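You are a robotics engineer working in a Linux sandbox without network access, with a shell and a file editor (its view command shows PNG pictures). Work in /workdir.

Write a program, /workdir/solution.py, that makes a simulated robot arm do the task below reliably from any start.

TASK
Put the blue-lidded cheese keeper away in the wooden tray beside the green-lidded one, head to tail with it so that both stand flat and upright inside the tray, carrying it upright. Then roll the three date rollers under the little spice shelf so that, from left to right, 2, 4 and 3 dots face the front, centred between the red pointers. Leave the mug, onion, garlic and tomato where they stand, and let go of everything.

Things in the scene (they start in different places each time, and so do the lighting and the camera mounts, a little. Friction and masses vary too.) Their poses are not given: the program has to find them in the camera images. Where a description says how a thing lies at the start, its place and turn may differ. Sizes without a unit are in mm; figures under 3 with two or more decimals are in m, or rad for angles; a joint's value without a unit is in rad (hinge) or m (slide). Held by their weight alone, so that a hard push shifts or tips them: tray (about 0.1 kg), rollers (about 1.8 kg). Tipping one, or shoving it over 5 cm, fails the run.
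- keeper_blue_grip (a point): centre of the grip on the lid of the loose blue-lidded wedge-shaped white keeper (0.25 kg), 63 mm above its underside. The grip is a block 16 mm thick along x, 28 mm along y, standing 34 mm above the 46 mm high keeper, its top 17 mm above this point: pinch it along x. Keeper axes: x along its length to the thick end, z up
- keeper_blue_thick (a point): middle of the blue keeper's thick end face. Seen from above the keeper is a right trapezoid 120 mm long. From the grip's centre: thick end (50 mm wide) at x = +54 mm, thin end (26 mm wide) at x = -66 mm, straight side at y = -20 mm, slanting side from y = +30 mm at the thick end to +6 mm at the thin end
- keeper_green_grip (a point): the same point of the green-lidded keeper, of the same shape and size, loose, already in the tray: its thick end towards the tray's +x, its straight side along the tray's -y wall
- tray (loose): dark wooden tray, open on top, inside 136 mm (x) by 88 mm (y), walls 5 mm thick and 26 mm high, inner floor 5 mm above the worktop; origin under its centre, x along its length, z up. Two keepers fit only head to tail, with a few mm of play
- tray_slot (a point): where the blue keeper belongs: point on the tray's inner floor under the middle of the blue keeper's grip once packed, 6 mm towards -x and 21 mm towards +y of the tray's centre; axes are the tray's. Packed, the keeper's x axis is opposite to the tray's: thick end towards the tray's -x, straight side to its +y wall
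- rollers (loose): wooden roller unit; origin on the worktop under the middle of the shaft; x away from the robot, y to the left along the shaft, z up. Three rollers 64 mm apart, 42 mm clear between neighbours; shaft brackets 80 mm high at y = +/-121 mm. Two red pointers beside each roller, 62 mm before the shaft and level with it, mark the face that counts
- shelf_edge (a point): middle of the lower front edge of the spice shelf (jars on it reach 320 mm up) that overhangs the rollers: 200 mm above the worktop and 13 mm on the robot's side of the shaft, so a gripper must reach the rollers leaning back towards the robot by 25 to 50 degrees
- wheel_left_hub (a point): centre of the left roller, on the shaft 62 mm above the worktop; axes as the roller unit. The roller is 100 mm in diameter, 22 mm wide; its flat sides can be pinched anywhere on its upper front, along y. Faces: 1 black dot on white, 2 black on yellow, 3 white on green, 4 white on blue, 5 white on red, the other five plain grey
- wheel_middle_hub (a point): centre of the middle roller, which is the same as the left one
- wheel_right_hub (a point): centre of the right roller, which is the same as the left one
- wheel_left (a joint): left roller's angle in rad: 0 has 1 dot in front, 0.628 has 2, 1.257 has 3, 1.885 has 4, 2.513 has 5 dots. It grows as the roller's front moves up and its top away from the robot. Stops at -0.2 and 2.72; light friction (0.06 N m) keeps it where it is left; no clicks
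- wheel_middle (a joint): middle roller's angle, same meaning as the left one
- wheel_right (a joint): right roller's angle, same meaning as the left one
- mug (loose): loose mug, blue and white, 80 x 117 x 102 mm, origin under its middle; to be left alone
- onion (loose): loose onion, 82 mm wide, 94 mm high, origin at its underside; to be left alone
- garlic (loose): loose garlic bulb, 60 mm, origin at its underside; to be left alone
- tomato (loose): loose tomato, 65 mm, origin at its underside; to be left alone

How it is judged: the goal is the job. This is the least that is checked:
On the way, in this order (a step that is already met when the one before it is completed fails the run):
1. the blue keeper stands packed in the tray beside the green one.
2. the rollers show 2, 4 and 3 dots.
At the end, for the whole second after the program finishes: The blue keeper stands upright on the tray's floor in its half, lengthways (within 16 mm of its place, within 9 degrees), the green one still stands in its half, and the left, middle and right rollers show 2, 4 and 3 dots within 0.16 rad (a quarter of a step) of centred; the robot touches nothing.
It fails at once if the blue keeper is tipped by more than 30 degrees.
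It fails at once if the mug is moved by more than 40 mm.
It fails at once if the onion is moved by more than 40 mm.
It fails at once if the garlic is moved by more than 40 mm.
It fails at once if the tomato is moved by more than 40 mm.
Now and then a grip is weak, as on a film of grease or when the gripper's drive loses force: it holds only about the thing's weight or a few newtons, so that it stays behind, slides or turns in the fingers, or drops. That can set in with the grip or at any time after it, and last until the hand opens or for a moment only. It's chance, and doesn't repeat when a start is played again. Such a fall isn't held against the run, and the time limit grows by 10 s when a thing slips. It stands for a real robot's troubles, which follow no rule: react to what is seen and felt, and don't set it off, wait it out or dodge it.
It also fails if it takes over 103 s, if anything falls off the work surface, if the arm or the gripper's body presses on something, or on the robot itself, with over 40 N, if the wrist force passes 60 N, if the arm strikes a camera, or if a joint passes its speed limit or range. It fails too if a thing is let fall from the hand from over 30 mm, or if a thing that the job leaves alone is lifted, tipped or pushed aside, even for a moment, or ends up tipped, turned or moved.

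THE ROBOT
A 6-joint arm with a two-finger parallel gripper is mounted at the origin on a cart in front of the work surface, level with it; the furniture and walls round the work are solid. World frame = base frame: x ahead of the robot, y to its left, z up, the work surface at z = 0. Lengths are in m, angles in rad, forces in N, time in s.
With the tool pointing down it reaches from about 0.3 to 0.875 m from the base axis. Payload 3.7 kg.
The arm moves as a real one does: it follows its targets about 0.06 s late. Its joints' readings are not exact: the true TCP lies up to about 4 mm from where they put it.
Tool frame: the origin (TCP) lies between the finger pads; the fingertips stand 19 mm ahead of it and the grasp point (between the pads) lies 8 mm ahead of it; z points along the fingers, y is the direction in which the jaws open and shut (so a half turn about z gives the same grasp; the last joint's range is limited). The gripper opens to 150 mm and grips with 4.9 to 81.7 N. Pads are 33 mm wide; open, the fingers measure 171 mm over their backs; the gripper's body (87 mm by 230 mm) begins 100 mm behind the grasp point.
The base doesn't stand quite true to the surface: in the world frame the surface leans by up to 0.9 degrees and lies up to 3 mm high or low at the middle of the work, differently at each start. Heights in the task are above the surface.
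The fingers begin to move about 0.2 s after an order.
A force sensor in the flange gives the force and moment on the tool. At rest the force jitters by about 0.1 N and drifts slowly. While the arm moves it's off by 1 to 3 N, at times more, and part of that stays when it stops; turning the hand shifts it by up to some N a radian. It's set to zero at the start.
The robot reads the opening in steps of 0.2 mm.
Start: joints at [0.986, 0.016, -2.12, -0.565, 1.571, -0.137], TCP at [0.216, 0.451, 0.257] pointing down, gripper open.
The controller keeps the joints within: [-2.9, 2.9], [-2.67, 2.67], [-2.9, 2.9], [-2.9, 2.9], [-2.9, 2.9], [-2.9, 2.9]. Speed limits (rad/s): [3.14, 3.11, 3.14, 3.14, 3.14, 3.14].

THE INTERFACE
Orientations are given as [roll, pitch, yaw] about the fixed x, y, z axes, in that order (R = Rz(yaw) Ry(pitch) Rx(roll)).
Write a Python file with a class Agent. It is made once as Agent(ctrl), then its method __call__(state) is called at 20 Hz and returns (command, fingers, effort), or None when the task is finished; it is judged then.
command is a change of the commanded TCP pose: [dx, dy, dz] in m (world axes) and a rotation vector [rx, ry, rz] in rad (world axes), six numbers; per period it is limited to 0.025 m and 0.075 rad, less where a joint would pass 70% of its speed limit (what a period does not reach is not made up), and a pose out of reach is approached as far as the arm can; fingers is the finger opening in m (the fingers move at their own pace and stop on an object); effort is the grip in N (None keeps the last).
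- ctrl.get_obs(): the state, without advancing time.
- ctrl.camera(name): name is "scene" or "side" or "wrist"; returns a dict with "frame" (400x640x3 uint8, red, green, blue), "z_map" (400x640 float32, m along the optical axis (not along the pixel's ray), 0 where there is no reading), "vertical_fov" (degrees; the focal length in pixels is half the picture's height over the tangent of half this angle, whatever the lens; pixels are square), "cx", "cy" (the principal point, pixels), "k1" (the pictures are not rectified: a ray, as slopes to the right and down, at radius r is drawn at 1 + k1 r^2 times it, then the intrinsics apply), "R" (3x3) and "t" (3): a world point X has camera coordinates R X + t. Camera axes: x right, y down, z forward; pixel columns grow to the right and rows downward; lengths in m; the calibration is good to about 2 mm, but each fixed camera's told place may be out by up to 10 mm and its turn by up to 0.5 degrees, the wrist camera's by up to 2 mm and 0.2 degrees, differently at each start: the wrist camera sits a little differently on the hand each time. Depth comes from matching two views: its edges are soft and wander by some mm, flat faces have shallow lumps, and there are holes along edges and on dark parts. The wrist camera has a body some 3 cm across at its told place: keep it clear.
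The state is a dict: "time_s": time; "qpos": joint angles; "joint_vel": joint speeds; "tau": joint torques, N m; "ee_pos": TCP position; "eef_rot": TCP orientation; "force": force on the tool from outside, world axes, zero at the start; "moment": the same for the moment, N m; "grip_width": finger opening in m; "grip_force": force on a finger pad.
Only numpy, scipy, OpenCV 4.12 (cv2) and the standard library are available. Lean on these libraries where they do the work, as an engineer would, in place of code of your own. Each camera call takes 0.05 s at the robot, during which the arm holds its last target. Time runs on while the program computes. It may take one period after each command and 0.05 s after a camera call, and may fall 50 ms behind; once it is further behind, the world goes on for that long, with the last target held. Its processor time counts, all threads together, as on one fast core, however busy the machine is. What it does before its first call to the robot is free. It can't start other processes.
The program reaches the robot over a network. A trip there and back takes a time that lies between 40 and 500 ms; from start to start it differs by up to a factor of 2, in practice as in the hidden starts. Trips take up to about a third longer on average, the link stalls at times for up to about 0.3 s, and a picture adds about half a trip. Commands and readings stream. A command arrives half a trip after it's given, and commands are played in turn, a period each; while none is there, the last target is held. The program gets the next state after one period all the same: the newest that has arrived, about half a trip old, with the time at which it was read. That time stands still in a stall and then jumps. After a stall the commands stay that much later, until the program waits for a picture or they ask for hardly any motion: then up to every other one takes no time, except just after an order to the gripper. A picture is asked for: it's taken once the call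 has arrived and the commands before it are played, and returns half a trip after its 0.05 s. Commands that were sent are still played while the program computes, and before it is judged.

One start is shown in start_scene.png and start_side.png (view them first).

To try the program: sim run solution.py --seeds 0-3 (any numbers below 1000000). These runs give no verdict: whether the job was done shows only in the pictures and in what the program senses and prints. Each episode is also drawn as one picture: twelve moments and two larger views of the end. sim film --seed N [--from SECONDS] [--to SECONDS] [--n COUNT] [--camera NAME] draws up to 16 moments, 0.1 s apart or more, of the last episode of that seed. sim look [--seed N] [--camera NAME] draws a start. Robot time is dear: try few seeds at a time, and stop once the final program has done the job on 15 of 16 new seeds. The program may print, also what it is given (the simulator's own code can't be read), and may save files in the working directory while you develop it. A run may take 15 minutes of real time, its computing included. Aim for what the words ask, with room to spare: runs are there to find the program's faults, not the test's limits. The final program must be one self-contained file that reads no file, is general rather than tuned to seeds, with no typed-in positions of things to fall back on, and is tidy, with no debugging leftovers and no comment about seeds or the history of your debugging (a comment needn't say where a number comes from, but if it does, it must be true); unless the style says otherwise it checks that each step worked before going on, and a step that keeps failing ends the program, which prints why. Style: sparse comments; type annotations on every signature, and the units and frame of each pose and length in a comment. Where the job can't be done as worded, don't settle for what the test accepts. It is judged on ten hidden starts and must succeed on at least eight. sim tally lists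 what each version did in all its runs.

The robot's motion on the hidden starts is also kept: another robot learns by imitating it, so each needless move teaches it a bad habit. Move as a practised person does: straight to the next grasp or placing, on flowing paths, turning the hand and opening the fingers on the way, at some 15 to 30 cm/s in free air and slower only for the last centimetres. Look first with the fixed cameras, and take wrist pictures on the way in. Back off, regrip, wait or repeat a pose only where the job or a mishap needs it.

View /workdir/start_scene.png

View /workdir/start_side.png

```bash
cd /workdir; ls -la; sim --help; sim run --help; sim look --help; sim film --help; nproc; python3 -V; python3 -c "import matplotlib"
```

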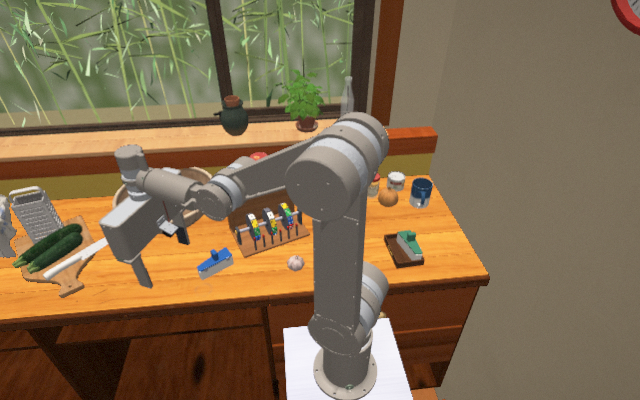

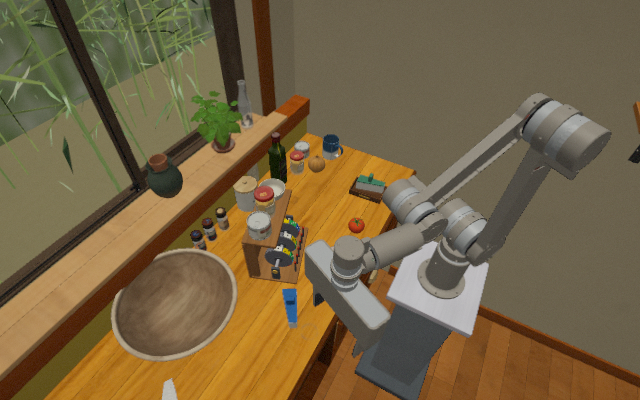

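```text
total 832
drwxr-xr-x  3 agent agent   4096 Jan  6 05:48 .
drwxr-xr-x 23 root  root    4096 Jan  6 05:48 ..
drwxr-xr-x  2 agent agent   4096 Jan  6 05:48 pics
-rw-r--r--  1 agent agent 415097 Jan  1  1970 start_scene.png
-rw-r--r--  1 agent agent 419638 Jan  1  1970 start_side.png
usage: sim [-h] {run,look,film,tally} ...

positional arguments:
  {run,look,film,tally}

options:
  -h, --help            show this help message and exit
usage: sim run [-h] [--seeds SEEDS] [--film] program

positional arguments:
  program

options:
  -h, --help     show this help message and exit
  --seeds SEEDS
  --film
usage: sim look [-h] [--seed SEED] [--camera CAMERA]

options:
  -h, --help       show this help message and exit
  --seed SEED
  --camera CAMERA
usage: sim film [-h] [--seed SEED] [--from START] [--to STOP] [--n N]
                [--camera CAMERA]

options:
  -h, --help       show this help message and exit
  --seed SEED
  --from START
  --to STOP
  --n N
  --camera CAMERA
4
Python 3.13.15
Traceback (most recent call last):
  File "<string>", line 1, in <module>
    import matplotlib
ModuleNotFoundError: No module named 'matplotlib'
```

```bash
cd /workdir; mkdir -p d; cat > cap.py <<'E'
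import numpy as np, pickle, time
class Agent:
    def __init__(s, ctrl):
        s.c=ctrl
    def __call__(s, st):
        o={'st':st}
        for n in ('scene','side','wrist'):
            o[n]=s.c.camera(n)
            print(n, s.c.get_obs()['time_s'], {k:v for k,v in o[n].items() if k not in('frame','z_map')})
        print(st)
        pickle.dump(o,open('/workdir/d/cap_%d.pkl'%time.time_ns(),'wb'))
        return None
E
sim run cap.py --seeds 0-5; ls d pics; sim look --seed 1 --camera wrist
```

```text
seed 0: ran (1.89 s)
  peaks (forces smoothed over 0.04 s; joint_speed as a share of its limit): {'wrist_N': 0.03, 'joint_speed': 0.0}
  printed:
    scene 0.1333 {'vertical_fov': 54.49387505833884, 'cx': 317.6985178416695, 'cy': 201.85544256149228, 'k1': -0.004101728142600131, 'R': array([[-0.1334025 , -0.99044024, -0.03509849],
           [-0.62705968,  0.11177767, -0.7709098 ],
           [ 0.76746331, -0.08083245, -0.63597656]]), 't': array([0.05799037, 0.41928056, 1.04657625])}
    side 0.375 {'vertical_fov': 60.83190623093395, 'cx': 314.5266203527273, 'cy': 202.65578116531358, 'k1': -0.04662147823320036, 'R': array([[-0.88550182, -0.46448335, -0.01190597],
           [-0.32590833,  0.63917472, -0.6965913 ],
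           [ 0.33116505, -0.61295261, -0.71736937]]), 't': array([0.45165504, 0.26390324, 1.24951673])}
    wrist 0.55 {'vertical_fov': 53.180188896140855, 'cx': 321.4987792719191, 'cy': 193.83997160689862, 'k1': -0.08189742041179195, 'R': array([[ 9.01260370e-01, -4.33277317e-01, -7.15650192e-04],
           [-4.22906869e-01, -8.80045617e-01,  2.16031228e-01],
           [-9.42312359e-02, -1.94397731e-01, -9.76386192e-01]]), 't': array([-0.00122693,  0.4599109 ,  0.55759038])}
    {'time_s': 0.0, 'qpos': array([ 0.98618884,  0.01615346, -2.11962069, -0.56426972,  1.57080416,
           -0.13683226]), 'joint_vel': array([ 1.45858549e-03, -3.18492101e-03, -3.93049143e-03, -1.79349600e-03,
           -2.34245328e-03, -9.44391061e-05]), 'tau': array([-4.36648188e-02, -2.12587861e+01,  1.81749644e+01, -4.76149310e+00,
           -1.39458908e-02,  4.52019587e-03]), 'ee_pos': array([0.21638268, 0.45057498, 0.25729683]), 'eef_rot': array([-3.14148831e+00,  7.00409415e-04,  1.12302114e+00]), 'force': array([0., 0., 0.]), 'moment': array([-7.20445265e-05, -1.01368950e-03,  6.13191323e-04]), 'grip_force': 0.0, 'grip_width': 0.149947}
seed 1: ran (2.0 s)
  peaks (forces smoothed over 0.04 s; joint_speed as a share of its limit): {'wrist_N': 0.03, 'joint_speed': 0.0}
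  printed:
    scene 0.175 {'vertical_fov': 54.49387505833884, 'cx': 317.6985178416695, 'cy': 201.85544256149228, 'k1': -0.004101728142600131, 'R': array([[-0.10020048, -0.99495651, -0.00462671],
           [-0.63298846,  0.06733359, -0.77122746],
           [ 0.76764932, -0.07434871, -0.63654285]]), 't': array([0.07743849, 0.4436439 , 1.03064151])}
    side 0.3583 {'vertical_fov': 60.83190623093395, 'cx': 314.5266203527273, 'cy': 202.65578116531358, 'k1': -0.04662147823320036, 'R': array([[-0.89538397, -0.44521701,  0.00832771],
           [-0.32768115,  0.64611182, -0.68932182],
           [ 0.30151717, -0.61993655, -0.72440739]]), 't': array([0.44901528, 0.26421828, 1.27807042])}
    wrist 0.6417 {'vertical_fov': 53.180188896140855, 'cx': 321.4987792719191, 'cy': 193.83997160689862, 'k1': -0.08189742041179195, 'R': array([[ 9.01261825e-01, -4.33274288e-01, -7.17456288e-04],
           [-4.22903902e-01, -8.80047913e-01,  2.16027682e-01],
           [-9.42306362e-02, -1.94394088e-01, -9.76386975e-01]]), 't': array([-0.00122565,  0.45991297,  0.55759041])}
    {'time_s': 0.0, 'qpos': array([ 0.98620726,  0.01619584, -2.11963661, -0.56428323,  1.57081095,
           -0.13679232]), 'joint_vel': array([-0.00095122, -0.0017829 , -0.00298683,  0.00029685,  0.00404636,
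            0.00265296]), 'tau': array([-2.03984970e-01, -2.09699257e+01,  1.83038594e+01, -4.78015724e+00,
           -8.44574357e-03,  1.04815236e-02]), 'ee_pos': array([0.21637063, 0.45057648, 0.25727093]), 'eef_rot': array([-3.14147550e+00,  7.43861983e-04,  1.12299962e+00]), 'force': array([0., 0., 0.]), 'moment': array([0.01174924, 0.00783237, 0.00442724]), 'grip_force': 0.0, 'grip_width': 0.149947}
seed 2: ran (2.07 s)
  peaks (forces smoothed over 0.04 s; joint_speed as a share of its limit): {'wrist_N': 0.02, 'joint_speed': 0.0}
  printed:
    scene 0.2417 {'vertical_fov': 54.49387505833884, 'cx': 317.6985178416695, 'cy': 201.85544256149228, 'k1': -0.004101728142600131, 'R': array([[-0.10562913, -0.99431335, -0.0135442 ],
           [-0.62724354,  0.07719075, -0.77498847],
           [ 0.77162687, -0.07336585, -0.63183022]]), 't': array([0.05171787, 0.41973648, 1.04988699])}
    side 0.4833 {'vertical_fov': 60.83190623093395, 'cx': 314.5266203527273, 'cy': 202.65578116531358, 'k1': -0.04662147823320036, 'R': array([[-0.8817393 , -0.47083004, -0.02923834],
           [-0.32511175,  0.65141904, -0.68553307],
           [ 0.34181598, -0.59495572, -0.72745414]]), 't': array([0.4938629 , 0.26034836, 1.24993772])}
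    wrist 0.675 {'vertical_fov': 53.180188896140855, 'cx': 321.4987792719191, 'cy': 193.83997160689862, 'k1': -0.08189742041179195, 'R': array([[ 9.01259913e-01, -4.33278269e-01, -7.14893601e-04],
           [-4.22907950e-01, -8.80045109e-01,  2.16031183e-01],
           [-9.42307557e-02, -1.94397911e-01, -9.76386203e-01]]), 't': array([-0.00122622,  0.45991218,  0.55758859])}
    {'time_s': 0.0, 'qpos': array([ 0.98622264,  0.01616235, -2.11963246, -0.56427159,  1.57079119,
           -0.13678073]), 'joint_vel': array([-0.00111333, -0.00395204,  0.00238843,  0.00132185,  0.00208106,
           -0.00229423]), 'tau': array([-3.33281186e-03, -2.13566227e+01,  1.81450135e+01, -4.75689291e+00,
           -1.10059508e-02, -8.17344254e-03]), 'ee_pos': array([0.2163676 , 0.45057648, 0.25728707]), 'eef_rot': array([-3.14149863e+00,  7.20804991e-04,  1.12300341e+00]), 'force': array([0., 0., 0.]), 'moment': array([-0.00018036,  0.00170691,  0.00128717]), 'grip_force': 0.0, 'grip_width': 0.149947}
seed 3: ran (1.87 s)
  peaks (forces smoothed over 0.04 s; joint_speed as a share of its limit): {'wrist_N': 0.02, 'joint_speed': 0.0}
  printed:
    scene 0.1417 {'vertical_fov': 54.49387505833884, 'cx': 317.6985178416695, 'cy': 201.85544256149228, 'k1': -0.004101728142600131, 'R': array([[-0.07544395, -0.99701653,  0.01631726],
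           [-0.61729411,  0.03384666, -0.78600407],
           [ 0.78310676, -0.0693718 , -0.61800595]]), 't': array([0.05742598, 0.43039161, 1.03768757])}
    side 0.325 {'vertical_fov': 60.83190623093395, 'cx': 314.5266203527273, 'cy': 202.65578116531358, 'k1': -0.04662147823320036, 'R': array([[-0.85820455, -0.51326271,  0.00680716],
           [-0.37258675,  0.61375494, -0.69604884],
           [ 0.35307798, -0.59988854, -0.71796217]]), 't': array([0.45704531, 0.27854131, 1.24859379])}
    wrist 0.5333 {'vertical_fov': 53.180188896140855, 'cx': 321.4987792719191, 'cy': 193.83997160689862, 'k1': -0.08189742041179195, 'R': array([[ 9.01257616e-01, -4.33282969e-01, -7.60416846e-04],
           [-4.22868190e-01, -8.79973959e-01,  2.16398532e-01],
           [-9.44309458e-02, -1.94709269e-01, -9.76304818e-01]]), 't': array([-0.00121831,  0.45982738,  0.55757123])}
    {'time_s': 0.0, 'qpos': array([ 0.98620297,  0.0164173 , -2.11962857, -0.56427395,  1.57082129,
           -0.13680066]), 'joint_vel': array([-0.00169094,  0.00163966,  0.00106224,  0.00197772, -0.00045194,
           -0.00168337]), 'tau': array([ 2.33724548e-01, -1.76821831e+01,  1.80737616e+01, -4.73977737e+00,
            1.32412018e-02, -1.41502018e-03]), 'ee_pos': array([0.21636881, 0.45057471, 0.25716323]), 'eef_rot': array([-3.14143488e+00,  9.63080993e-04,  1.12300370e+00]), 'force': array([0., 0., 0.]), 'moment': array([-0.00924952,  0.00144873,  0.00705114]), 'grip_force': 0.0, 'grip_width': 0.149947}
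seed 4: ran (1.93 s)
  peaks (forces smoothed over 0.04 s; joint_speed as a share of its limit): {'wrist_N': 0.03, 'joint_speed': 0.0}
  printed:
    scene 0.1667 {'vertical_fov': 54.49387505833884, 'cx': 317.6985178416695, 'cy': 201.85544256149228, 'k1': -0.004101728142600131, 'R': array([[-0.11272325, -0.9935728 ,  0.01032282],
           [-0.64587304,  0.06537312, -0.76064077],
           [ 0.75507714, -0.09240913, -0.64909095]]), 't': array([0.06260117, 0.43774435, 1.06371363])}
    side 0.3917 {'vertical_fov': 60.83190623093395, 'cx': 314.5266203527273, 'cy': 202.65578116531358, 'k1': -0.04662147823320036, 'R': array([[-0.86740952, -0.49671948,  0.02950398],
           [-0.37172292,  0.60743191, -0.70203173],
           [ 0.33079118, -0.61991631, -0.71153423]]), 't': array([0.45366139, 0.3091416 , 1.26771325])}
    wrist 0.5833 {'vertical_fov': 53.180188896140855, 'cx': 321.4987792719191, 'cy': 193.83997160689862, 'k1': -0.08189742041179195, 'R': array([[ 9.01261092e-01, -4.33275729e-01, -7.66465240e-04],
           [-4.22860844e-01, -8.79979782e-01,  2.16389210e-01],
           [-9.44306665e-02, -1.94699068e-01, -9.76306879e-01]]), 't': array([-0.00121501,  0.45982938,  0.5575713 ])}
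    {'time_s': 0.0, 'qpos': array([ 0.98620919,  0.01641043, -2.11961781, -0.56426006,  1.57081229,
           -0.13680152]), 'joint_vel': array([-0.00026686,  0.00098349, -0.00139636, -0.00151791, -0.00151014,
            0.00078388]), 'tau': array([-1.36232870e-01, -1.72437316e+01,  1.82481937e+01, -4.77581387e+00,
           -2.46367057e-02, -6.27216927e-03]), 'ee_pos': array([0.21636861, 0.45057577, 0.25716893]), 'eef_rot': array([-3.14144430e+00,  9.60603837e-04,  1.12301077e+00]), 'force': array([0., 0., 0.]), 'moment': array([ 0.00164079, -0.00306883,  0.01436062]), 'grip_force': 0.0, 'grip_width': 0.149947}
seed 5: ran (2.16 s)
  peaks (forces smoothed over 0.04 s; joint_speed as a share of its limit): {'wrist_N': 0.03, 'joint_speed': 0.0}
  printed:
    scene 0.1167 {'vertical_fov': 54.49387505833884, 'cx': 317.6985178416695, 'cy': 201.85544256149228, 'k1': -0.004101728142600131, 'R': array([[-0.11069188, -0.99365559, -0.01989664],
           [-0.60886614,  0.0836226 , -0.78885314],
           [ 0.78551214, -0.07520525, -0.61425959]]), 't': array([0.081982  , 0.44995283, 1.02946881])}
    side 0.55 {'vertical_fov': 60.83190623093395, 'cx': 314.5266203527273, 'cy': 202.65578116531358, 'k1': -0.04662147823320036, 'R': array([[-0.89124027, -0.45298484, -0.02225995],
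           [-0.3219079 ,  0.66639683, -0.67252552],
           [ 0.31947782, -0.59221617, -0.73973909]]), 't': array([0.47413036, 0.23842829, 1.25105981])}
    wrist 0.7833 {'vertical_fov': 53.180188896140855, 'cx': 321.4987792719191, 'cy': 193.83997160689862, 'k1': -0.08189742041179195, 'R': array([[ 9.01260726e-01, -4.33276603e-01, -6.99559789e-04],
           [-4.22921287e-01, -8.80069183e-01,  2.15906964e-01],
           [-9.41630970e-02, -1.94292608e-01, -9.76413690e-01]]), 't': array([-0.00123735,  0.45999757,  0.55760688])}
    {'time_s': 0.0, 'qpos': array([ 0.98621093,  0.01614675, -2.11964039, -0.5642964 ,  1.57081529,
           -0.13682029]), 'joint_vel': array([ 0.00080405,  0.00128191, -0.00215931, -0.00348049,  0.00163133,
            0.00011603]), 'tau': array([-6.81389779e-02, -2.13958051e+01,  1.81258611e+01, -4.74605931e+00,
           -2.95589597e-02,  5.28852694e-03]), 'ee_pos': array([0.21636949, 0.45058007, 0.25729619]), 'eef_rot': array([-3.14147915e+00,  6.85332845e-04,  1.12303125e+00]), 'force': array([0., 0., 0.]), 'moment': array([-0.01382052, -0.00486083, -0.00117908]), 'grip_force': 0.0, 'grip_width': 0.149947}
6 run
d:
cap_1799214565104635273.pkl
cap_1799214565149106418.pkl
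cap_1799214565278034160.pkl
cap_1799214565391112244.pkl
cap_1799214573688789402.pkl
cap_1799214573706094910.pkl

pics:
picture: /workdir/pics/look_1.png
```

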